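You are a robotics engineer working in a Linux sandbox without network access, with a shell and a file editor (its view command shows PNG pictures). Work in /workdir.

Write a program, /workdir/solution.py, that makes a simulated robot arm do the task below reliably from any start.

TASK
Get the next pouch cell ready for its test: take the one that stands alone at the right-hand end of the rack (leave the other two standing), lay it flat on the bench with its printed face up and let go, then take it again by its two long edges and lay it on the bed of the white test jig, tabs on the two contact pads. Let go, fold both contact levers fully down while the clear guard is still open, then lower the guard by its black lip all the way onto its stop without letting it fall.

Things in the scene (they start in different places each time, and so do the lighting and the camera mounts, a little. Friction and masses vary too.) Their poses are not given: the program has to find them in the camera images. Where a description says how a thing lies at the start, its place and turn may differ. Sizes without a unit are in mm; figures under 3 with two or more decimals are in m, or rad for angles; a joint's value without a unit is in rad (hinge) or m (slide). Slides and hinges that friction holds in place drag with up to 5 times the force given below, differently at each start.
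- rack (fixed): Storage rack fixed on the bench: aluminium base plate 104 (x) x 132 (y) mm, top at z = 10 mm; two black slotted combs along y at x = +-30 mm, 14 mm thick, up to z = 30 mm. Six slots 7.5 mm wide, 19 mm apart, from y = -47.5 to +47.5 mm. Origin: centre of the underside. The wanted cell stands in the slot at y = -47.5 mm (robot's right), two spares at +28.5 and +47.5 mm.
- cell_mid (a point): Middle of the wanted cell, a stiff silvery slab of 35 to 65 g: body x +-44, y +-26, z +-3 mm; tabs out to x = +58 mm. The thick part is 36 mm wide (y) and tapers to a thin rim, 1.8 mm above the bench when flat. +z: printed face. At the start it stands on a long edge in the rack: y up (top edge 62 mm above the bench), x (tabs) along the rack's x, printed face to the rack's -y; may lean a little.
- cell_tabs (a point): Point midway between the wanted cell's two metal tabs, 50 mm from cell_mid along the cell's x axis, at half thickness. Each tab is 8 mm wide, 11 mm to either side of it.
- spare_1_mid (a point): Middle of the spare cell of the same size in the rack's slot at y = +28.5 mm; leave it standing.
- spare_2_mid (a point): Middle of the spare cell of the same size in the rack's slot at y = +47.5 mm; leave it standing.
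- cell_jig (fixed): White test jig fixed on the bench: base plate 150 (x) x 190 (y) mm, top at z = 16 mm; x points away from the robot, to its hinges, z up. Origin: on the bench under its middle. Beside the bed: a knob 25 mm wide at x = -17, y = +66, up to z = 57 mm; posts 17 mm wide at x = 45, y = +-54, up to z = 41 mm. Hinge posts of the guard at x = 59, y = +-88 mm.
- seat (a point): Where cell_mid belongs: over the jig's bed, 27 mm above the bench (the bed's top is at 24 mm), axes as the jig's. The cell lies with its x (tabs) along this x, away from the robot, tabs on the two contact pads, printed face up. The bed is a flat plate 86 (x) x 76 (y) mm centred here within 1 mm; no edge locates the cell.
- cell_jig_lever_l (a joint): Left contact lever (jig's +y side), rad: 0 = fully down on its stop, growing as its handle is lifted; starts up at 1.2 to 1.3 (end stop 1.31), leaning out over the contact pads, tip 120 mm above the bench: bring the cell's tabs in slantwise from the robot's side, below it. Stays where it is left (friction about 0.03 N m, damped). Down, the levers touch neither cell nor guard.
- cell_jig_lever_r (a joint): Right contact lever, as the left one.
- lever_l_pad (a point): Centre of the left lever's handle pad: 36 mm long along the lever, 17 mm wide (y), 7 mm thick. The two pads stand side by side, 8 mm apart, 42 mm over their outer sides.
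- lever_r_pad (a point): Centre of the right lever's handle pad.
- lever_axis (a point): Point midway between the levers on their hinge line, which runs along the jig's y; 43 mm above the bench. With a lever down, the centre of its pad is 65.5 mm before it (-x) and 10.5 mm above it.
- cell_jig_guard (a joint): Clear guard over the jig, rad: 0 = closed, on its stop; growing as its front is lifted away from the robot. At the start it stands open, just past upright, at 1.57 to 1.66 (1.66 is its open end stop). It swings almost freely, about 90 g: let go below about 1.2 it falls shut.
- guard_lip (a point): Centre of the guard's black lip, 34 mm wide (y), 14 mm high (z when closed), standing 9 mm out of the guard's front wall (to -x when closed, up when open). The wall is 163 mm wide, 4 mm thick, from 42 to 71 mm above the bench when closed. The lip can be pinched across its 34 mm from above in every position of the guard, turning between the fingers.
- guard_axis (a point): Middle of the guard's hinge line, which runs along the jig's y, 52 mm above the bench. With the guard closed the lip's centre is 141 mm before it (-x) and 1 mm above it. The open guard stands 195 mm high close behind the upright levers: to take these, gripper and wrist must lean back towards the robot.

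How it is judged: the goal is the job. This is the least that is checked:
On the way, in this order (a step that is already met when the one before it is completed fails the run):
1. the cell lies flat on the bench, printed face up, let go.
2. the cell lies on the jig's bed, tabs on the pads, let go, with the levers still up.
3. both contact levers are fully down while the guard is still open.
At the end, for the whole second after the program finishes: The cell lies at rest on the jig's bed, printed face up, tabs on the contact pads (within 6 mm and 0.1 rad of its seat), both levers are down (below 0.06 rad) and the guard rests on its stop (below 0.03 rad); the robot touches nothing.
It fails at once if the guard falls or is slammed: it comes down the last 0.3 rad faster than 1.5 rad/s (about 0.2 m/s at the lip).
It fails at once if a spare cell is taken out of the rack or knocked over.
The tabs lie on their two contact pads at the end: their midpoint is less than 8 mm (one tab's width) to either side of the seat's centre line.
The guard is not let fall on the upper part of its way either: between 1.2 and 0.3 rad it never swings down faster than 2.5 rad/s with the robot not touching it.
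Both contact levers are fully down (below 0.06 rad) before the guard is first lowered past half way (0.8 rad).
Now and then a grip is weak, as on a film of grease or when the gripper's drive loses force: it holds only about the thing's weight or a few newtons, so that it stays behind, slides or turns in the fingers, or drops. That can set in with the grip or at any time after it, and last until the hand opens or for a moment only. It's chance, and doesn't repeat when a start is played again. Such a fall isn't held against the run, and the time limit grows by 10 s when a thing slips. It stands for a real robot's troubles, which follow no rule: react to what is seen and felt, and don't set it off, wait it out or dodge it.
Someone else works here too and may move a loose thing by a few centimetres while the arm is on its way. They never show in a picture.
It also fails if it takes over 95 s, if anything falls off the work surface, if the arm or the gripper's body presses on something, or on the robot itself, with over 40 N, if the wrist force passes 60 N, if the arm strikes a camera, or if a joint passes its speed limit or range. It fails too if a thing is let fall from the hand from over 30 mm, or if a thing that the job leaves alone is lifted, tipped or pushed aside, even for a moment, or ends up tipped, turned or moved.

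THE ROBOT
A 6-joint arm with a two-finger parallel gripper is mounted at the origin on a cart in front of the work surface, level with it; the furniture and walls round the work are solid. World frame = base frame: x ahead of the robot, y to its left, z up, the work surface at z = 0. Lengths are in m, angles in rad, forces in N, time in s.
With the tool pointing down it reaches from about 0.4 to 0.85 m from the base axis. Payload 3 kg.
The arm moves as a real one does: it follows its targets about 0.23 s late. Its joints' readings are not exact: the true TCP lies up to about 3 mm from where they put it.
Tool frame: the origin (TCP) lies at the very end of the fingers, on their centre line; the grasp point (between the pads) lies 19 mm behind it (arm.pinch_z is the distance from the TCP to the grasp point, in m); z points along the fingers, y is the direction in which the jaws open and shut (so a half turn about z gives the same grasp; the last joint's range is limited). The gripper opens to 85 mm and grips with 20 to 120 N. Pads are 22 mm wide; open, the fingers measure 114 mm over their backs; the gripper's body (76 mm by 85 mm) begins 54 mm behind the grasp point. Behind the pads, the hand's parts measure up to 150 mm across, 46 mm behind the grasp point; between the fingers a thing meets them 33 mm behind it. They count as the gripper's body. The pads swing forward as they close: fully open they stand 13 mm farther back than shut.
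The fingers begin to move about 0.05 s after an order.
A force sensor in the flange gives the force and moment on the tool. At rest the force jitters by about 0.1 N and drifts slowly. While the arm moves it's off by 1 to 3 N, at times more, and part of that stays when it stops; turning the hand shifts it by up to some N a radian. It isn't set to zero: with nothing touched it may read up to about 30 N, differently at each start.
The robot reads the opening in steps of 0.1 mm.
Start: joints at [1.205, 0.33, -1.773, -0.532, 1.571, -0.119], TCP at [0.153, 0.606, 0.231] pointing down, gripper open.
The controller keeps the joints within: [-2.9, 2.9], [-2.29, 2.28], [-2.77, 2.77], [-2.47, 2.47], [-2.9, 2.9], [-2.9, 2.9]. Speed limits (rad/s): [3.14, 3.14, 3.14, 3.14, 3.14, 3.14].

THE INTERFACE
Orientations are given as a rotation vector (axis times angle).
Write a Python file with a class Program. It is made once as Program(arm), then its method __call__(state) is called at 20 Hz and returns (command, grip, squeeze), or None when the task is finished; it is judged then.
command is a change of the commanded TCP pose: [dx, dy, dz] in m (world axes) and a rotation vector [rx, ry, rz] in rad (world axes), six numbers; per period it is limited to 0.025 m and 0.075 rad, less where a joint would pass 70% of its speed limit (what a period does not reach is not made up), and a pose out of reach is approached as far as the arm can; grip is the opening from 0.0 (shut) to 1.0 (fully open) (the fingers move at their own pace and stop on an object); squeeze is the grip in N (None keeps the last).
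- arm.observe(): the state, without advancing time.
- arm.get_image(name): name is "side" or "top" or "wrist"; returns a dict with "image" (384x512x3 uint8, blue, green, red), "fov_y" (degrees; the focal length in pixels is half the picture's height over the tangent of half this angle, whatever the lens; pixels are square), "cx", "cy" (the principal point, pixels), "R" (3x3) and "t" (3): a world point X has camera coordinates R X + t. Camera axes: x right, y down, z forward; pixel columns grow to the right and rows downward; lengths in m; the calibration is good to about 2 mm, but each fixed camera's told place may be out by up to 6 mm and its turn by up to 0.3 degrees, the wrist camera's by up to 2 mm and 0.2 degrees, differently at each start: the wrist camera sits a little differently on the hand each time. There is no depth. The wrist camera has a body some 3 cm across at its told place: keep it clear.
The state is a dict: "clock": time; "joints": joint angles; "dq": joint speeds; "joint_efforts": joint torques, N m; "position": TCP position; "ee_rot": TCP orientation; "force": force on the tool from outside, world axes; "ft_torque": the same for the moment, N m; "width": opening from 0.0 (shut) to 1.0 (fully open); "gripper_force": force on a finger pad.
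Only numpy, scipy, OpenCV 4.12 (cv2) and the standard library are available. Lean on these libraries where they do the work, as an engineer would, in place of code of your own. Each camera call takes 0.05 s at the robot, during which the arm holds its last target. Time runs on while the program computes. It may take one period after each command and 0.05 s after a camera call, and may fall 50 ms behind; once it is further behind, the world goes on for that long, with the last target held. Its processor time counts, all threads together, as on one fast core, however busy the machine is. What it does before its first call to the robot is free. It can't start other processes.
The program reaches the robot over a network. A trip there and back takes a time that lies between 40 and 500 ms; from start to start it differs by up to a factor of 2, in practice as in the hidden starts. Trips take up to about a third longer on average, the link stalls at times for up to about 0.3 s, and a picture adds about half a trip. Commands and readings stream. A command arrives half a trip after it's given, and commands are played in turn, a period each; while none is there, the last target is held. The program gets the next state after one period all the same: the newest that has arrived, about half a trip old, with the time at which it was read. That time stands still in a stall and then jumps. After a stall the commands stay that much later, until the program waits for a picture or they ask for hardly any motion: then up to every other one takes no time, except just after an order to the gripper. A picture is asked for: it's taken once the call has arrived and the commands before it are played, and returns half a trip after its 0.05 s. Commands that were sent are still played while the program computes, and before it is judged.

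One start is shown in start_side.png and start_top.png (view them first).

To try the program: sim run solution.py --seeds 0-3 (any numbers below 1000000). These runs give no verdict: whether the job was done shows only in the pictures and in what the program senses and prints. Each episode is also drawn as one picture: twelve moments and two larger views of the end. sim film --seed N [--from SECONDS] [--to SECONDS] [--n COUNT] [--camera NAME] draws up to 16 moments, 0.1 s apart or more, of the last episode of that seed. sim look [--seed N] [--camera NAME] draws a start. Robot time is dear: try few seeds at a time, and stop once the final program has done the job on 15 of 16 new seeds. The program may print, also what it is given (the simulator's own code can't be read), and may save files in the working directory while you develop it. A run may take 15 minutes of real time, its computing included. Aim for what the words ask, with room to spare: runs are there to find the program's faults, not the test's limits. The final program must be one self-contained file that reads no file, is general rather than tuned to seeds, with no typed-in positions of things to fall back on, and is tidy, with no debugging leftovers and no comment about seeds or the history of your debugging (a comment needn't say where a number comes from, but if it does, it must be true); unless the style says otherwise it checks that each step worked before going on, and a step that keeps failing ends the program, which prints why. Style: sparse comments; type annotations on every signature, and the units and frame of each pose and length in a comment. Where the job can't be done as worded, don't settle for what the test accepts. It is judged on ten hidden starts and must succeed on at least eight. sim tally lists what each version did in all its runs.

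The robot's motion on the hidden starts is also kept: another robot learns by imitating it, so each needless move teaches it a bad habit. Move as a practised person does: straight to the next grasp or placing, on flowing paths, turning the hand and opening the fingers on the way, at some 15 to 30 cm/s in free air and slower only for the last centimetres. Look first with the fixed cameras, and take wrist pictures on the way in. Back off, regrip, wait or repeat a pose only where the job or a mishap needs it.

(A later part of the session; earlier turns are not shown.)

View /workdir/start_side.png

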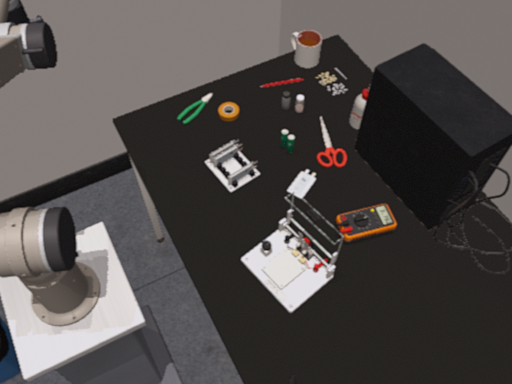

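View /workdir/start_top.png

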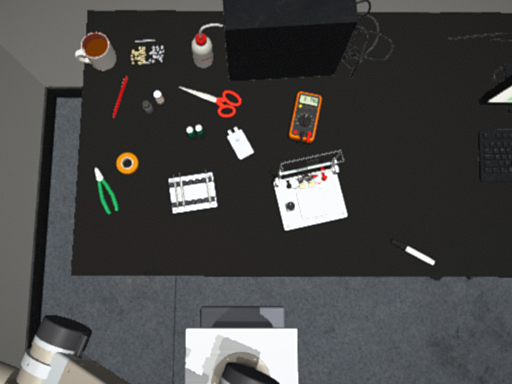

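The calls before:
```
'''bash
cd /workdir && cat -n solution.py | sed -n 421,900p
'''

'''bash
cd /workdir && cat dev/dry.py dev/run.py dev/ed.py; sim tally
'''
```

```text
   421	def levers_look_down(view: View, jig: Array) -> bool:
   422	    """Whether the black and the red pad both hide the light cell where they belong."""
   423	    centre = on_hinge(LEVER_AXIS, 0.0, 0.0655, LEVER_TOP)
   424	    patch = grid(np.linspace(-0.012, 0.012, 9), np.linspace(-0.004, 0.004, 3), 0.0) + centre
   425	    green = np.ascontiguousarray(view.image[..., 1])
   426	    left, right, between = (view.sample(green, to_world(jig, patch + [0, y, 0]))
   427	                            for y in (0.0125, -0.0125, 0.0))
   428	    print("   levers", np.percentile(left, 85), np.percentile(right, 85), np.median(between[:, 1]))
   429	    return max(np.percentile(left, 85), np.percentile(right, 85)) < 0.8 * np.median(between[:, 1])
   430	
   431	
   432	@dataclass
   433	class Stroke:
   434	    """A piece of motion: `path` maps 0..1 to a hand goal. Strokes that overlap add up."""
   435	
   436	    path: Callable[[float], Array]
   437	    duration: float
   438	    elapsed: float = 0.0
   439	
   440	    def advance(self, time: float) -> Array:
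   441	        shares = np.clip(np.array([self.elapsed, self.elapsed + time]) / self.duration, 0.0, 1.0)
   442	        before, after = shares ** 2 * (3 - 2 * shares)
   443	        return self.path(after) - self.path(before)
   444	
   445	
   446	class Hand:
   447	    """Streams smooth motion to the arm and keeps its latest readings."""
   448	
   449	    def __init__(self, state: dict[str, Any]) -> None:
   450	        self.forces: deque[Array] = deque(maxlen=7)
   451	        self.clock = -1.0
   452	        self.sense(state)
   453	        self.sent = np.r_[self.pose, FULL_GAP]  # hand goal last sent to the arm
   454	        self.target = self.sent.copy()  # hand goal to send next
   455	        self.goal = self.sent.copy()  # hand goal once all strokes have ended
   456	        self.strokes: list[Stroke] = []
   457	        self.squeeze = 20.0
   458	        self.empty_gap = -1.0  # m; a narrower gap means that the thing held is lost
   459	
   460	    def sense(self, state: dict[str, Any]) -> None:
   461	        self.fresh = state["clock"] > self.clock
   462	        self.clock = state["clock"]
   463	        self.pose = make_pose(state["position"], Rotation.from_rotvec(state["ee_rot"]) * TOOL_FLIP)
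   464	        self.gap = state["width"] * FULL_GAP
   465	        self.pad_force = state["gripper_force"]
   466	        self.force = np.array(state["force"])
   467	        self.forces.append(self.force)
   468	
   469	    def tick(self) -> Command:
   470	        """The next command, slowed where the controller would cut it short."""
   471	        if self.gap < self.empty_gap:
   472	            raise Mishap("the grip was lost")
   473	        step = sum((stroke.advance(PERIOD) for stroke in self.strokes), np.zeros(7))
   474	        swing = np.abs(joint_angles(reachable(self.target + step)) - joint_angles(self.sent)).max()
   475	        excess = max(1.0, swing / (JOINT_SPEED * PERIOD), np.linalg.norm(step[:3]) / 0.02,
   476	                     np.linalg.norm(step[3:6]) / 0.065)
   477	        for stroke in self.strokes:
   478	            self.target += stroke.advance(PERIOD / excess)
   479	            stroke.elapsed += PERIOD / excess
   480	        self.strokes = [stroke for stroke in self.strokes if stroke.elapsed < stroke.duration]
   481	        before, self.sent = self.sent, reachable(self.target)
   482	        spin = (turn(self.sent) * turn(before).inv()).as_rotvec()
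   483	        command = np.r_[self.sent[:3] - before[:3], spin]
   484	        return command, float(np.clip(self.target[GAP] / FULL_GAP, 0.0, 1.0)), self.squeeze
   485	
   486	    def begin(self, path: Callable[[float], Array], duration: float, delay: float = 0.0) -> Stroke:
   487	        self.strokes.append(Stroke(path, duration, -delay))
   488	        self.goal = self.goal + path(1.0) - path(0.0)
   489	        return self.strokes[-1]
   490	
   491	    def nudge(self, change: Array) -> None:
   492	        self.target, self.goal = self.target + change, self.goal + change
   493	
   494	    def halt(self) -> None:
   495	        self.strokes, self.goal = [], self.target.copy()
   496	
   497	    def move(self, goal: Array, speed: float = 0.2, blend: float = 0.0) -> Steps:
   498	        """Goes to a hand goal at a mean speed (m/s); the last share `blend` overlaps what follows."""
   499	        change = goal - self.goal
   500	        duration = max(np.linalg.norm(change[:3]) / speed, np.linalg.norm(change[3:6]) / 0.8, 0.3)
   501	        stroke = self.begin(partial(np.multiply, with_gap(change, 0.0)), duration)
   502	        if abs(change[GAP]) > 1e-6:
   503	            self.begin(partial(np.multiply, with_gap(np.zeros(7), change[GAP])), duration, FINGER_LEAD)
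   504	        while stroke.elapsed < duration * (1 - blend):
   505	            yield self.tick()
   506	
   507	    def arrive(self, within: float) -> Steps:
   508	        """Lets the lagging arm come `within` (m) of the goal."""
   509	        for _ in range(30):
   510	            if not self.strokes and np.linalg.norm(self.pose[:3] - self.goal[:3]) < within:
   511	                return
   512	            yield self.tick()
   513	
   514	    def feel_down(self, depth: float, speed: float, force: float, lead: float = 0.0028) -> Steps:
   515	        """Creeps down by up to `depth` (m); returns the TCP's height (m, world) at a touch."""
   516	        unloaded = np.median(self.forces, axis=0)[Z]
   517	        floor = self.goal[Z] - depth
   518	        patience = 12
   519	        while patience and self.pose[Z] > floor + 0.001:
   520	            push = self.force[Z] - unloaded
   521	            if push > force and (self.pad_force > 0.3 or push > 2 * force):
   522	                self.halt()
   523	                self.nudge((self.pose[Z] - self.target[Z]) * UP)
   524	                return self.pose[Z]
   525	            if self.fresh and self.goal[Z] > floor:
   526	                lagging = self.pose[Z] - self.target[Z] > lead
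   527	                self.nudge(-speed * PERIOD * (0.4 if lagging else 1.0) * UP)
   528	            elif self.fresh:
   529	                patience -= 1
   530	            yield self.tick()
   531	        return None
   532	
   533	    def ease_off(self, goal: Array) -> Steps:
   534	        """Rises from a touch to a goal just above it, by way of a higher one if the arm sticks."""
   535	        yield from self.move(goal)
   536	        for _ in range(12):
   537	            if self.pad_force < 0.3:
   538	                break
   539	            yield self.tick()
   540	        else:
   541	            yield from self.move(goal + 0.006 * UP)
   542	            yield from self.move(goal)
   543	        yield from self.arrive(0.003)
   544	
   545	    def open(self, gap: float) -> None:
   546	        self.empty_gap = -1.0
   547	        self.nudge(with_gap(np.zeros(7), gap - self.goal[GAP]))
   548	
   549	    def release(self, gap: float) -> Steps:
   550	        """Opens to `gap` (m) and returns as soon as the fingers move."""
   551	        held = self.gap
   552	        self.open(gap)
   553	        for _ in range(20):
   554	            yield self.tick()
   555	            if self.gap > held + 0.002:
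   556	                return
   557	
   558	    def grasp(self, squeeze: float, least: float, most: float) -> Steps:
   559	        """Closes on a thing that should read between `least` and `most` wide (m)."""
   560	        self.squeeze = squeeze
   561	        self.open(0.0)
   562	        wide = self.gap
   563	        gaps: deque[float] = deque(maxlen=2)
   564	        for _ in range(40):
   565	            yield self.tick()
   566	            if self.fresh and self.gap < wide - 0.002:
   567	                gaps.append(self.gap)
   568	            if self.gap < least or (len(gaps) == 2 and np.ptp(gaps) < 0.0005 and self.pad_force > 10):
   569	                break
   570	        print("   gap", round(self.clock, 2), round(self.gap, 4), round(self.pad_force, 1))
   571	        if not least < self.gap < most:
   572	            raise Mishap(f"the fingers closed to {1000 * self.gap:.0f} mm")
   573	        self.empty_gap = least
   574	
   575	
   576	class Program:
   577	    def __init__(self, arm: Any) -> None:
   578	        self.arm = arm
   579	        self.hand = Hand(arm.observe())
   580	        self.camera_error = np.zeros(3)  # m, wrist camera frame
   581	        self.level = 0.0  # m, height of the bench in the arm's readings
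   582	        self.pattern: Optional[Array] = None  # ink on the cell's printed face
   583	        self.in_rack = True
   584	        self.script = self.run()
   585	
   586	    def __call__(self, state: dict[str, Any]) -> Optional[Command]:
   587	        self.hand.sense(state)
   588	        try:
   589	            return next(self.script, None)
   590	        except Failure as failure:
   591	            print(f"stopped: {failure}")
   592	            return None
   593	
   594	    def look(self) -> View:
   595	        return View(self.arm.get_image("wrist"), self.camera_error)
   596	
   597	    def say(self, *a) -> None:
   598	        print(round(self.hand.clock, 2), *[np.round(x, 4) if not isinstance(x, (str, type(None))) else x for x in a])
   599	
   600	    def run(self) -> Steps:
   601	        self.survey()
   602	        yield from self.seat_cell()
   603	        yield from self.shut_jig()
   604	        print("done")
   605	
   606	    def survey(self) -> None:
   607	        top = View(self.arm.get_image("top"), np.zeros(3))
   608	        shot = self.arm.get_image("wrist")
   609	        self.camera_error = wrist_camera_error(View(shot, np.zeros(3)), self.hand.pose)
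   610	        self.hand_in_camera = relative(View(shot, self.camera_error).pose, self.hand.pose)
   611	        self.rack = find_plate(top, RACK_SHAPE, RACK, "rack")
   612	        self.jig = find_plate(top, JIG_SHAPE, JIG, "jig")
   613	        points = grid(MAP_X, MAP_Y, 0.0)
   614	        value = top.sample(top.image.max(axis=2), points)
   615	        things = value > np.median(value) + 45
   616	        loose = things & ~footprints(self.rack, self.jig, 0.03)
   617	        self.clutter = cv2.dilate(loose.astype(np.float32), np.ones((5, 5), np.uint8))
   618	        self.spot = choose_spot(things | footprints(self.rack, self.jig, 0.005), self.rack, self.jig)
   619	        self.say("coarse", self.rack[:4], self.jig[:4], self.spot[:4])
   620	
   621	    def seat_cell(self) -> Steps:
   622	        hand, cell = self.hand, None
   623	        for _ in range(TRIES):
   624	            try:
   625	                if cell is None:
   626	                    cell = yield from self.fetch_from_rack() if self.in_rack else self.search()
   627	                in_hand = yield from self.take_by_edges(cell)
   628	                if abs(in_hand[YAW]) > np.pi / 2:
   629	                    cell = yield from self.put_back(in_hand)
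   630	                    continue
   631	                cell = yield from self.lay_on_bed(in_hand)
   632	                miss = relative(self.seat(), cell)
   633	                self.say("seated", miss)
   634	                if np.linalg.norm(miss[:2]) < 0.0035 and abs(miss[YAW]) < 0.07:
   635	                    return
   636	                print("the cell is not on its seat yet")
   637	            except Mishap as mishap:
   638	                print(f"{hand.clock:.1f} s: {mishap}")
   639	                cell = None
   640	                hand.halt()
   641	                yield from hand.release(max(hand.gap + 0.015, 0.03))
   642	                yield from hand.move(hand.goal + 0.04 * UP, 0.12, blend=0.4)
   643	        raise Failure(f"the cell was not seated in {TRIES} tries")
   644	
   645	    def seat(self, back: float = 0.0, above: float = 0.0) -> Array:
   646	        """World pose of the cell `back` from and `above` its seat (m)."""
   647	        return compose(self.jig, flat_pose(SEAT + [-back, 0.0, above], 0.0))
   648	
   649	    def on_bench(self, pose: Array) -> Array:
   650	        """World pose of the cell flat on the bench under `pose`."""
   651	        return flat_pose([pose[X], pose[Y], self.level + CELL[Z] / 2], pose[YAW])
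   652	
   653	    def fetch_from_rack(self) -> Steps:
   654	        """Lays the cell on the bench if it stands in its slot; returns its pose once it lies."""
   655	        hand = self.hand
   656	        yield from hand.move(hand_at(self.rack, SLOT_TOP + [0.015, 0.0, 0.06], 0.04), 0.22)
   657	        yield from hand.arrive(0.035)
   658	        view = self.look()
   659	        rack, support = fit_edges(view, view.grey, self.rack, outline(RACK, "fnr"), (X, Y, YAW), 26)
   660	        if support < 0.4:
   661	            raise Mishap("the wrist camera does not show the rack")
   662	        self.rack = rack
   663	        top = find_standing_cell(view, rack)
   664	        self.say("rack", rack[:4], support, top, to_local(rack, view.pose[:3]), fit_edges(view, view.grey, rack, outline(RACK, "fnlr"), (X, Y, Z, YAW), 5)[0][Z])
   665	        if top is None:
   666	            self.in_rack = False
   667	            return (yield from self.search())
   668	        top[Y] = (top[Y] + SLOT_TOP[Y]) / 2
   669	        depth = 0.018  # m of the cell between the pads
   670	        yield from hand.move(hand_at(rack, top + [0.0, 0.0, 0.02], 0.034), 0.15, blend=0.6)
   671	        yield from hand.move(hand_at(rack, top - [0.0, 0.0, depth], 0.026), 0.08)
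   672	        yield from hand.arrive(0.004)
   673	        yield from hand.grasp(25, 0.0025, 0.009)
   674	        yield from hand.move(hand.goal + 0.038 * UP, 0.07, blend=0.25)
   675	        yield from self.tip_onto_bench(CELL[Y] - depth)
   676	        return (yield from self.look_down_at(self.on_bench(self.spot)))
   677	
   678	    def tip_onto_bench(self, overhang: float) -> Steps:
   679	        """Stands the tilted cell on its free edge and lowers it on the withdrawing finger."""
   680	        hand, roll = self.hand, 0.85
   681	        foot = np.array([0.0, -CELL[Y] / 2, 0.0])  # where the free edge lands, m, spot frame
   682	        over = partial(hand_at, self.spot, gap=0.0, roll=roll, tip=(0.0, 0.0, -overhang))
   683	        yield from hand.move(over(foot + [0.0, 0.0, 0.055]), 0.17, blend=0.35)
   684	        yield from hand.move(over(foot + [0.0, 0.0, 0.008]), 0.08, blend=0.1)
   685	        touch = yield from hand.feel_down(0.006, 0.015, 4.0, lead=1.0)
   686	        self.say("foot", touch, hand.goal[Z])
   687	        hand.open(0.007)
   688	        self.in_rack = False
   689	        gap = 0.034
   690	        away = hand_at(self.spot, foot + [0.0, 0.062, 0.012], gap, roll=roll, tip=(0.0, gap / 2, 0.0))
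   691	        yield from hand.move(away, 0.035, blend=0.3)
   692	        yield from hand.move(hand.goal + [0.0, 0.0, 0.03, 0.0, 0.0, -0.1, 0.005], 0.08, blend=0.7)
   693	
   694	    def find_cell(self, view: View, near: Array, radius: float) -> Array:
   695	        """World pose of the cell, which lies within `radius` (m) of the pose `near`."""
   696	        if near[Z] < JIG[Z]:
   697	            cell = find_on_bench(view, self.on_bench(near), radius, self.clutter)
   698	        else:
   699	            cell = find_by_print(view, self.pattern, near, min(radius, 0.02), 0.3)
   700	        if cell is None:
   701	            raise Mishap("the cell is not where it should lie")
   702	        return cell
   703	
   704	    def look_down_at(self, near: Array) -> Steps:
   705	        yield from self.hand.move(hand_at(near, [-0.015, 0.0, 0.055], 0.07, CARRY_LEAN, tip=NEAR_CORNER))
   706	        return self.find_cell(self.look(), near, 0.06)
   707	
   708	    def search(self) -> Steps:
   709	        """Looks for a lost cell round the hand, on the bench and on the jig; returns its pose."""
   710	        hand = self.hand
   711	        place = to_local(self.jig, hand.pose[:3])  # m, jig frame
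   712	        if abs(place[Y]) < 0.16:
   713	            place[X] = min(place[X], -0.045)
   714	        near = self.on_bench(flat_pose(to_world(self.jig, place), hand.goal[YAW]))
   715	        yield from hand.move(hand_at(near, [0.0, 0.0, 0.15], 0.07, 0.3))
   716	        yield from hand.arrive(0.01)
   717	        view = self.look()
   718	        cell = find_on_bench(view, near, 0.17, self.clutter)
   719	        if cell is None and self.pattern is not None:
   720	            cell = find_by_print(view, self.pattern, self.seat(0.03), 0.09, np.pi)
   721	        if cell is None:
   722	            raise Failure("the cell is lost, or does not lie where it can be taken")
   723	        return cell
   724	
   725	    def skirt_guard(self, goal: Array, blend: float = 0.0) -> Steps:
   726	        """Goes to a hand goal, round the side of the open guard if that is in the way."""
   727	        hand, front, side = self.hand, -0.025, 0.16  # m, jig frame
   728	        ends = to_local(self.jig, [hand.goal[:3], goal[:3]])
   729	        inner, outer = ends[np.abs(ends[:, Y]).argsort()]
   730	        if abs(inner[Y]) < side and outer[X] > 0.0:
   731	            via = (hand.goal + goal) / 2
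   732	            via[:3] = to_world(self.jig, [front, outer[Y], max(inner[Z], 0.085)])
   733	            yield from hand.move(via, 0.17, blend=0.55)
   734	        yield from hand.move(goal, blend=blend)
   735	
   736	    def take_by_edges(self, cell: Array) -> Steps:
   737	        """Lifts the cell from where it lies; returns its pose in the hand frame."""
   738	        hand = self.hand
   739	
   740	        def around(height: float, gap: float = EDGE_GAP) -> Array:
   741	            """Hand goal with the fingertips `height` (m) above the cell's underside."""
   742	            frame = flat_pose(cell[:3], wrap(2 * cell[YAW]) / 2)
   743	            point = [GRIP_X, 0.0, height - CELL[Z] / 2]
   744	            return hand_at(frame, point, gap, CARRY_LEAN, tip=NEAR_CORNER)
   745	
   746	        for _ in range(TRIES):
   747	            change = around(0.02) - hand.goal
   748	            if np.linalg.norm(change[:2]) > 0.04 or abs(change[YAW]) > 0.4:
   749	                yield from self.skirt_guard(around(0.06), blend=0.4)
   750	            yield from hand.move(around(0.02), 0.1)
   751	            yield from hand.arrive(0.02)
   752	            view = self.look()
   753	            before, cell = cell, self.find_cell(view, cell, 0.06)
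   754	            if np.linalg.norm((cell - before)[:2]) < 0.006 and abs(wrap((cell - before)[YAW])) < 0.1:
   755	                break
   756	        else:
   757	            raise Mishap("the cell does not keep still")
   758	        benched = cell[Z] < JIG[Z]
   759	        if benched:
   760	            pattern = view.sample(view.ink, to_world(cell, print_area(0.0)))
   761	            self.say("ink", np.percentile(pattern, 98.5))
   762	            if np.percentile(pattern, 98.5) < 0.1:
   763	                raise Failure("the cell lies printed face down")
   764	            self.pattern = pattern
   765	        yield from hand.move(around(0.0025), 0.04, blend=0.1)
   766	        touch = yield from hand.feel_down(0.008 if benched else 0.014, 0.0055, 3.0)
   767	        if touch is not None:
   768	            cell = cell + (touch - around(0.0)[Z]) * UP[:6]
   769	        elif benched:
   770	            raise Mishap("the bench was not felt")
   771	        if benched:
   772	            self.level = cell[Z] - CELL[Z] / 2
   773	        self.say("level", self.level)
   774	        grip = around(0.001, CELL[Y])
   775	        yield from hand.ease_off(with_gap(grip, EDGE_GAP))
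   776	        yield from hand.grasp(25, 0.038, 0.055)
   777	        in_hand = relative(grip + (hand.pose[Z] - grip[Z]) * UP, cell)
   778	        yield from hand.move(hand.goal + 0.06 * UP, 0.1, blend=0.45)
   779	        return in_hand
   780	
   781	    def lay_on_bed(self, in_hand: Array) -> Steps:
   782	        """Lays the cell (at `in_hand`, hand frame) on its seat; returns the pose it is seen in."""
   783	        hand = self.hand
   784	        yield from self.skirt_guard(holding(in_hand, self.seat(0.055, 0.07)))
   785	        yield from hand.arrive(0.025)
   786	        view = self.look()
   787	        jig = fit_jig(view, self.jig, FINGER_PIXELS + HELD_CELL_PIXELS, 28.0)
   788	        self.jig = flat_pose([jig[X], jig[Y], self.level], jig[YAW])
   789	        expected = compose(compose(view.pose, self.hand_in_camera), in_hand)
   790	        seen = find_by_print(view, self.pattern, expected, 0.012, 0.1)
   791	        if seen is None:
   792	            print("the cell has shifted in the fingers")
   793	            return (yield from self.put_back(in_hand))
   794	        in_hand = compose(in_hand, flat_pose([relative(expected, seen)[X], 0.0, 0.0], 0.0))
   795	        yield from hand.move(holding(in_hand, self.seat(0.004, 0.012)), 0.12, blend=0.4)
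   796	        yield from hand.move(holding(in_hand, self.seat(0.0, 0.003)), 0.03)
   797	        touch = yield from hand.feel_down(0.005, 0.005, 2.5)
   798	        self.say("bed", touch, holding(in_hand, self.seat())[Z])
   799	        yield from hand.release(EDGE_GAP)
   800	        yield from hand.move(hand.goal + 0.025 * UP, 0.08, blend=0.3)
   801	        return self.find_cell(self.look(), self.seat(), 0.02)
   802	
   803	    def put_back(self, in_hand: Array) -> Steps:
   804	        """Lays the cell on the bench, its tabs turned away from the robot; returns its pose."""
   805	        hand, cell = self.hand, self.on_bench(self.spot)
   806	        if abs(in_hand[YAW]) > np.pi / 2:
   807	            cell[YAW] = np.copysign(1.4, -hand.goal[YAW])
   808	        down = holding(in_hand, cell)
   809	        yield from self.skirt_guard(down + 0.08 * UP, blend=0.3)
   810	        yield from hand.move(down + 0.012 * UP, 0.05)
   811	        yield from hand.feel_down(0.014, 0.01, 5.0)
   812	        yield from hand.release(EDGE_GAP)
   813	        yield from hand.move(hand.goal + 0.03 * UP, 0.1, blend=0.5)
   814	        return (yield from self.look_down_at(flat_pose(cell[:3], down[YAW])))
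   815	
   816	    def shut_jig(self) -> Steps:
   817	        hand, levers_down = self.hand, False
   818	        for _ in range(TRIES):
   819	            try:
   820	                if not levers_down:
   821	                    yield from self.fold_levers()
   822	                yield from hand.move(hand_at(self.jig, [-0.005, 0.0, 0.215], 0.05, 0.15), blend=0.4)
   823	                yield from hand.move(hand_at(self.jig, [0.025, 0.0, 0.225], 0.05, 0.05), 0.1)
   824	                view = self.look()
   825	                jig = fit_jig(view, self.jig, FINGER_PIXELS, 10.0)
   826	                angle = find_open_guard(view, jig)
   827	                if angle is None:
   828	                    raise Failure("the guard no longer stands open")
   829	                levers_down = levers_look_down(view, jig)
   830	                if not levers_down:
   831	                    raise Mishap("a lever is still up")
   832	                yield from self.lower_guard(jig, angle)
   833	                return
   834	            except Mishap as mishap:
   835	                print(f"{self.hand.clock} jig: {mishap}")
   836	                hand.halt()
   837	                yield from hand.release(0.05)
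   838	                yield from hand.move(hand.goal + 0.025 * UP, 0.1, blend=0.3)
   839	        raise Failure(f"the jig was not shut in {TRIES} tries")
   840	
   841	    def fold_levers(self) -> Steps:
   842	        """Hooks one fingertip behind each lever and pushes both round onto their stops."""
   843	        hand, gap = self.hand, 0.018
   844	
   845	        def on_levers(angle: float, along: float, clear: float) -> Array:
   846	            """Fingertips `along` the levers and `clear` of their backs (m) at a lever angle."""
   847	            point = on_hinge(LEVER_AXIS, angle, along, LEVER_TOP + clear)
   848	            return hand_at(self.jig, point, gap, np.interp(angle, [0.0, 1.2], [0.3, lean]), tip=NEAR_CORNER)
   849	
   850	        def sweep(share: float) -> Array:
   851	            return on_levers(1.3 - 1.26 * share, 0.075 - 0.006 * share ** 2, 0.008 * (1 - share) ** 3)
   852	
   853	        lean = hand_at(self.jig, [0.04, 0.0, 0.115], gap, 0.7, tip=NEAR_CORNER)[LEAN]
   854	        yield from hand.move(hand_at(self.jig, [0.0, 0.0, 0.142], gap, lean - 0.1, tip=NEAR_CORNER), blend=0.4)
   855	        yield from hand.move(on_levers(1.3, 0.094, 0.005), 0.11, blend=0.15)
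   856	        yield from hand.move(sweep(0.0), 0.045)
   857	        yield from hand.arrive(0.005)
   858	        stroke = hand.begin(sweep, 1.4)
   859	        while stroke.elapsed < 0.9 * stroke.duration:
   860	            yield hand.tick()
   861	        touch = yield from hand.feel_down(0.008, 0.005, 5.0)
   862	        self.say("lever", lean, touch and touch - on_levers(0.0, 0.069, 0.0)[Z])
   863	        if touch is None or abs(touch - on_levers(0.0, 0.069, 0.0)[Z]) > 0.003:
   864	            raise Mishap("the levers were not felt on their stops")
   865	
   866	    def lower_guard(self, jig_from_above: Array, angle: float) -> Steps:
   867	        """Pinches the lip and leads it down, yielding along the radius and the hinge."""
   868	        hand, lip = self.hand, 0.034
   869	
   870	        def arc(share: float) -> Array:
   871	            """The arm's error changes with height, so the jig's pose is blended on the way."""
   872	            jig = jig_from_above + share * (self.jig - jig_from_above)
   873	            point = on_hinge(GUARD_AXIS, angle + (0.02 - angle) * share, WALL_RADIUS + 0.0025,
   874	                             0.006 - 0.007 * share)
   875	            lean = (np.pi / 2 - angle) * (1 - share) + 0.15 * share
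   876	            return hand_at(jig, point, lip, lean, tip=FAR_CORNER)
   877	
   878	        # Arriving along the arc spares the joints a reversal once the lip is held.
   879	        behind = with_gap(arc(-0.035), 0.048)
   880	        yield from hand.move(behind + 0.02 * UP, 0.1, blend=0.4)
   881	        yield from hand.move(behind + 0.001 * UP, 0.045, blend=0.45)
   882	        yield from hand.move(with_gap(arc(0.0), 0.048), 0.02)
   883	        yield from hand.arrive(0.003)
   884	        yield from hand.grasp(20, 0.026, 0.038)
   885	        hand.open(hand.gap + (hand.pad_force - 10) / PAD_STIFFNESS)
   886	        stroke = hand.begin(arc, 3.0)
   887	        while stroke.elapsed < 0.95 * stroke.duration:
   888	            if hand.pad_force < 0.1:
   889	                raise Mishap("the lip slipped out")
   890	            yield hand.tick()
   891	        axes = turn(self.jig).as_matrix().T
   892	        touch = yield from hand.feel_down(0.012, 0.009, 3.0, lead=0.007)
   893	        self.say("guard", touch and touch - arc(1.0)[Z], hand.gap)
   894	        if touch is not None and touch > arc(1.0)[Z] + 0.004:
   895	            raise Failure("the guard is blocked above its stop")
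   896	        yield from hand.release(0.055)
   897	        yield from hand.move(hand.goal + np.r_[-0.015 * axes[X] + [0.0, 0.0, 0.045], np.zeros(4)], 0.1)
   898	        yield from hand.arrive(0.015)
```

```text
"""Kinematic dry run with ideal vision: clearances and joint ranges over many layouts."""
import sys,io,contextlib; sys.path.insert(0,'dev')
from lg import *
import solution as m
from solution import *
def box(lo,hi,n=(3,3,3)): return np.stack(np.meshgrid(*[np.linspace(a,b,k) for a,b,k in zip(lo,hi,n)],indexing='ij'),-1).reshape(-1,3)
def parts(gap):
    h=gap/2;b=tip_setback(gap);w=.0635+.0115*min(gap/.07,1);kz=.08-.015*gap/.085
    two=lambda P:np.vstack([P,P*[1,-1,1]])
    return dict(pad=two(box([-.011,h,b],[.011,h+.0075,b+.037],(3,2,5))),link=two(box([-.0195,max(h-.004,.005),b+.033],[.0195,h+.012,.075],(2,3,6))),
      knuckle=two(np.vstack([box([-.0135,y,z],[.0135,y,z],(2,1,1)) for y,z in np.linspace([h+.0145,b+.04],[w,kz],5)])),body=box([-.038,-.0425,.073],[.038,.0425,.27],(3,5,16)),cam=box([.0685,-.015,.128],[.0985,.015,.158]))
def dist(P,lo,hi): return np.linalg.norm(np.maximum(np.maximum(lo-P,P-hi),0),axis=1).min()
def run(rack,jig):
    rack=flat_pose([*rack[:2],0],rack[2]);jig=flat_pose([*jig[:2],0],jig[2])
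    p=Program.__new__(Program);st=dict(clock=0,position=[.153,.606,.231],ee_rot=[2.4775,1.9307,0],width=1,gripper_force=0,force=[0,0,0])
    h=p.hand=Hand(st);p.level=0;p.pattern=None;p.in_rack=True;p.rack,p.jig=rack,jig.copy();p.clutter=None;p.say=lambda*a:None;p.hand_in_camera=np.zeros(6)
    pts=grid(MAP_X,MAP_Y,0.);things=np.zeros(pts.shape[:2],bool)
    for c,r in (((.70,.03),.05),((.73,.15),.03),((.63,.37),.035),((.75,-.18),.06)):things|=np.linalg.norm(pts[...,:2]-c,axis=-1)<r
    p.spot=choose_spot(things|m.footprints(rack,jig,.005),rack,jig)
    class V: grey=None;pose=np.zeros(6);ink=None;sample=lambda s,*a:np.ones(3)
    p.look=lambda:V();m.fit_edges=lambda v,l,pose,*a:(pose,1);m.find_standing_cell=lambda v,r:SLOT_TOP.copy();m.fit_jig=lambda *a:jig.copy();m.find_on_bench=lambda v,n,*a:n.copy()
    m.find_by_print=lambda v,pt,g,*a:g;m.find_open_guard=lambda*a:1.57;m.levers_look_down=lambda*a:True
    ph=['']
    def feel(depth,speed,force,**k):
        h.halt() if not h.strokes else None
        while h.strokes: yield h.tick()
        h.nudge(-.0025*UP)
        for _ in range(6): yield h.tick()
        return h.goal[Z]
    def grasp(sq,lo,hi):
        h.open(0);ph[0]='hold%.0f'%(lo*1e3);yield h.tick()
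    h.feel_down=feel;h.grasp=grasp
    def ease(g): yield from h.move(g)
    h.ease_off=ease
    def script():
        yield from p.seat_cell();yield from p.shut_jig()
    hist=[h.sent.copy()]*5;x=h.sent.copy();res={};Q=[];t=0;prev=joint_angles(x);vmax=0
    for cmd in script():
        hist.append(h.sent.copy());x=x+(hist[-6]-x)*.33;t+=.05;q=joint_angles(h.sent);Q.append(q);vmax=max(vmax,abs(q-prev).max()/.05);prev=q
        held=h.goal[GAP]==0;gap={'hold2':.006,'hold38':.05,'hold26':.034}.get(ph[0],0) if held else max(h.sent[GAP],0)
        h.sense(dict(clock=t,position=x[:3],ee_rot=(turn(x)*TOOL_FLIP).as_rotvec(),width=gap/.085,gripper_force=10.*(ph[0]=='hold26'),force=[0,0,0]))
        P=parts(gap)
        if held and ph[0]=='hold38': P['cell']=to_world(np.array([-.0072,0,.0052,0,-.35,0]),np.vstack([box([-.044,-.026,-.003],[.044,.026,.003],(7,3,2)),box([.058,-.015,0],[.058,.015,0],(1,3,1))]))
        if held and ph[0]=='hold2' and np.linalg.norm(to_local(rack,x[:3])[:2]-SLOT_TOP[:2])>.003: P['cell']=box([-.044,-.002,-.034],[.05,.002,.018],(9,2,3))
        obs=dict(spare=(rack,[-.05,.025,0],[.06,.051,.062]),comb=(rack,[-.037,-.066,0],[.037,.066,.03]),knob=(jig,[-.025,.053,0],[.0,.078,.057]),plate=(jig,[-.075,-.095,0],[.075,.095,.016]),bench=(np.zeros(6),[0,-1,-1],[1,1,0]))
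        if ph[0]!='hold26':obs.update(gl=(jig,[.056,.078,0],[.1,.096,.189]),gr=(jig,[.056,-.096,0],[.1,-.078,.189]),wall=(jig,[.057,-.082,.184],[.1,.082,.189]))
        if 'cell' in P: obs['lever']=(jig,[.036,-.021,.06],[.06,.021,.128])
        for k,A in P.items():
            Wd=to_world(x,A)
            for o,(f,lo,hi) in obs.items():
                if (k,o) in(('pad','bench'),('cell','bench'),('pad','plate'),('pad','wall')):continue
                d=dist(to_local(f,Wd),np.array(lo),np.array(hi))
                if d<res.get((k,o),(9,))[0]:res[k,o]=(d,t)
    Q=np.array(Q);return p.spot,res,Q.min(0),Q.max(0),vmax,t
rng=np.random.default_rng(int(sys.argv[1]))
L=[((.537,.2,-.65),(.438,-.181,0)),((.579,.209,.48),(.423,-.265,.24)),((.5,.2,.7),(.42,-.17,-.05)),((.42,.2,-.7),(.42,-.17,.35)),((.58,.2,.75),(.59,-.17,.35)),((.39,.22,.75),(.59,-.17,-.1)),((.5,.2,0),(.5,-.17,0))]
L+=[((rng.uniform(.39,.59),rng.uniform(.2,.31),rng.uniform(-.8,.8)),(rng.uniform(.42,.59),rng.uniform(-.32,-.17),rng.uniform(-.1,.36))) for _ in range(int(sys.argv[2]))]
for r,j in L:
    try:
        with contextlib.redirect_stdout(io.StringIO()): spot,res,lo,hi,v,t=run(r,j)
    except Failure as f: print(np.round(r,2),np.round(j,2),'FAIL',f);continue
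    print(np.round(r,2),np.round(j,2),spot[[0,1,3]].round(2),'q34',lo[2:4].round(2),'v%.2f t%.0f'%(v,t),*['%s/%s %.0f@%.1f'%(*k,d*1e3,tt) for k,(d,tt) in res.items() if d<.0115 and k not in(('cell','plate'),)])
import pickle as _p, time as _t, sys as _s, types as _ty
_m=_ty.ModuleType('sol'); _s.modules['sol']=_m
exec(compile(open('solution.py').read(),'solution.py','exec'),_m.__dict__)
class Arm:
    def __init__(s,a,f): s.a=a;s.f=f;s.pinch_z=a.pinch_z;s.t=0
    def observe(s): return s.a.observe()
    def get_image(s,n):
        c=s.a.get_image(n); _p.dump(('pic',n,c,s.t),s.f); s.f.flush(); return c
class Program:
    def __init__(s,arm):
        n='data/log_%d.pkl'%(_t.time()*1e4%1e9); print('LOG',n)
        s.f=open(n,'wb'); s.arm=Arm(arm,s.f); s.p=_m.Program(s.arm)
    def __call__(s,st):
        s.arm.t=st['clock']; r=s.p(st)
        _p.dump(('st',st,s.p.hand.target.copy(),s.p.hand.pose.copy()),s.f); s.f.flush()
        return r
s=open('/workdir/solution.py').read()
def cut(a,b,new):
    global s
    i=s.index(a);j=s.index(b,i);s=s[:i]+new+s[j:]
def rep(a,b):
    global s
    assert a in s,a
    s=s.replace(a,b)
def save(): open('/workdir/solution.py','w').write(s)
version 1, dev/dump.py: 8 runs, on seeds 0-7; peak wrist force 0 N, highest fall 0 mm, largest shift of a thing to be left alone 0 mm
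version 2, dev/explore.py: 1 runs, on seeds 1; peak wrist force 1 N, highest fall 0 mm, largest shift of a thing to be left alone 0 mm
version 3, dev/run.py: 22 runs, on seeds 1-14; peak wrist force 66 N, highest fall 30 mm, largest shift of a thing to be left alone 0 mm
version 4, dev/spin.py: 1 runs, on seeds 1; peak wrist force 1 N, highest fall 0 mm, largest shift of a thing to be left alone 0 mm
The program as it stands hasn't run.
```

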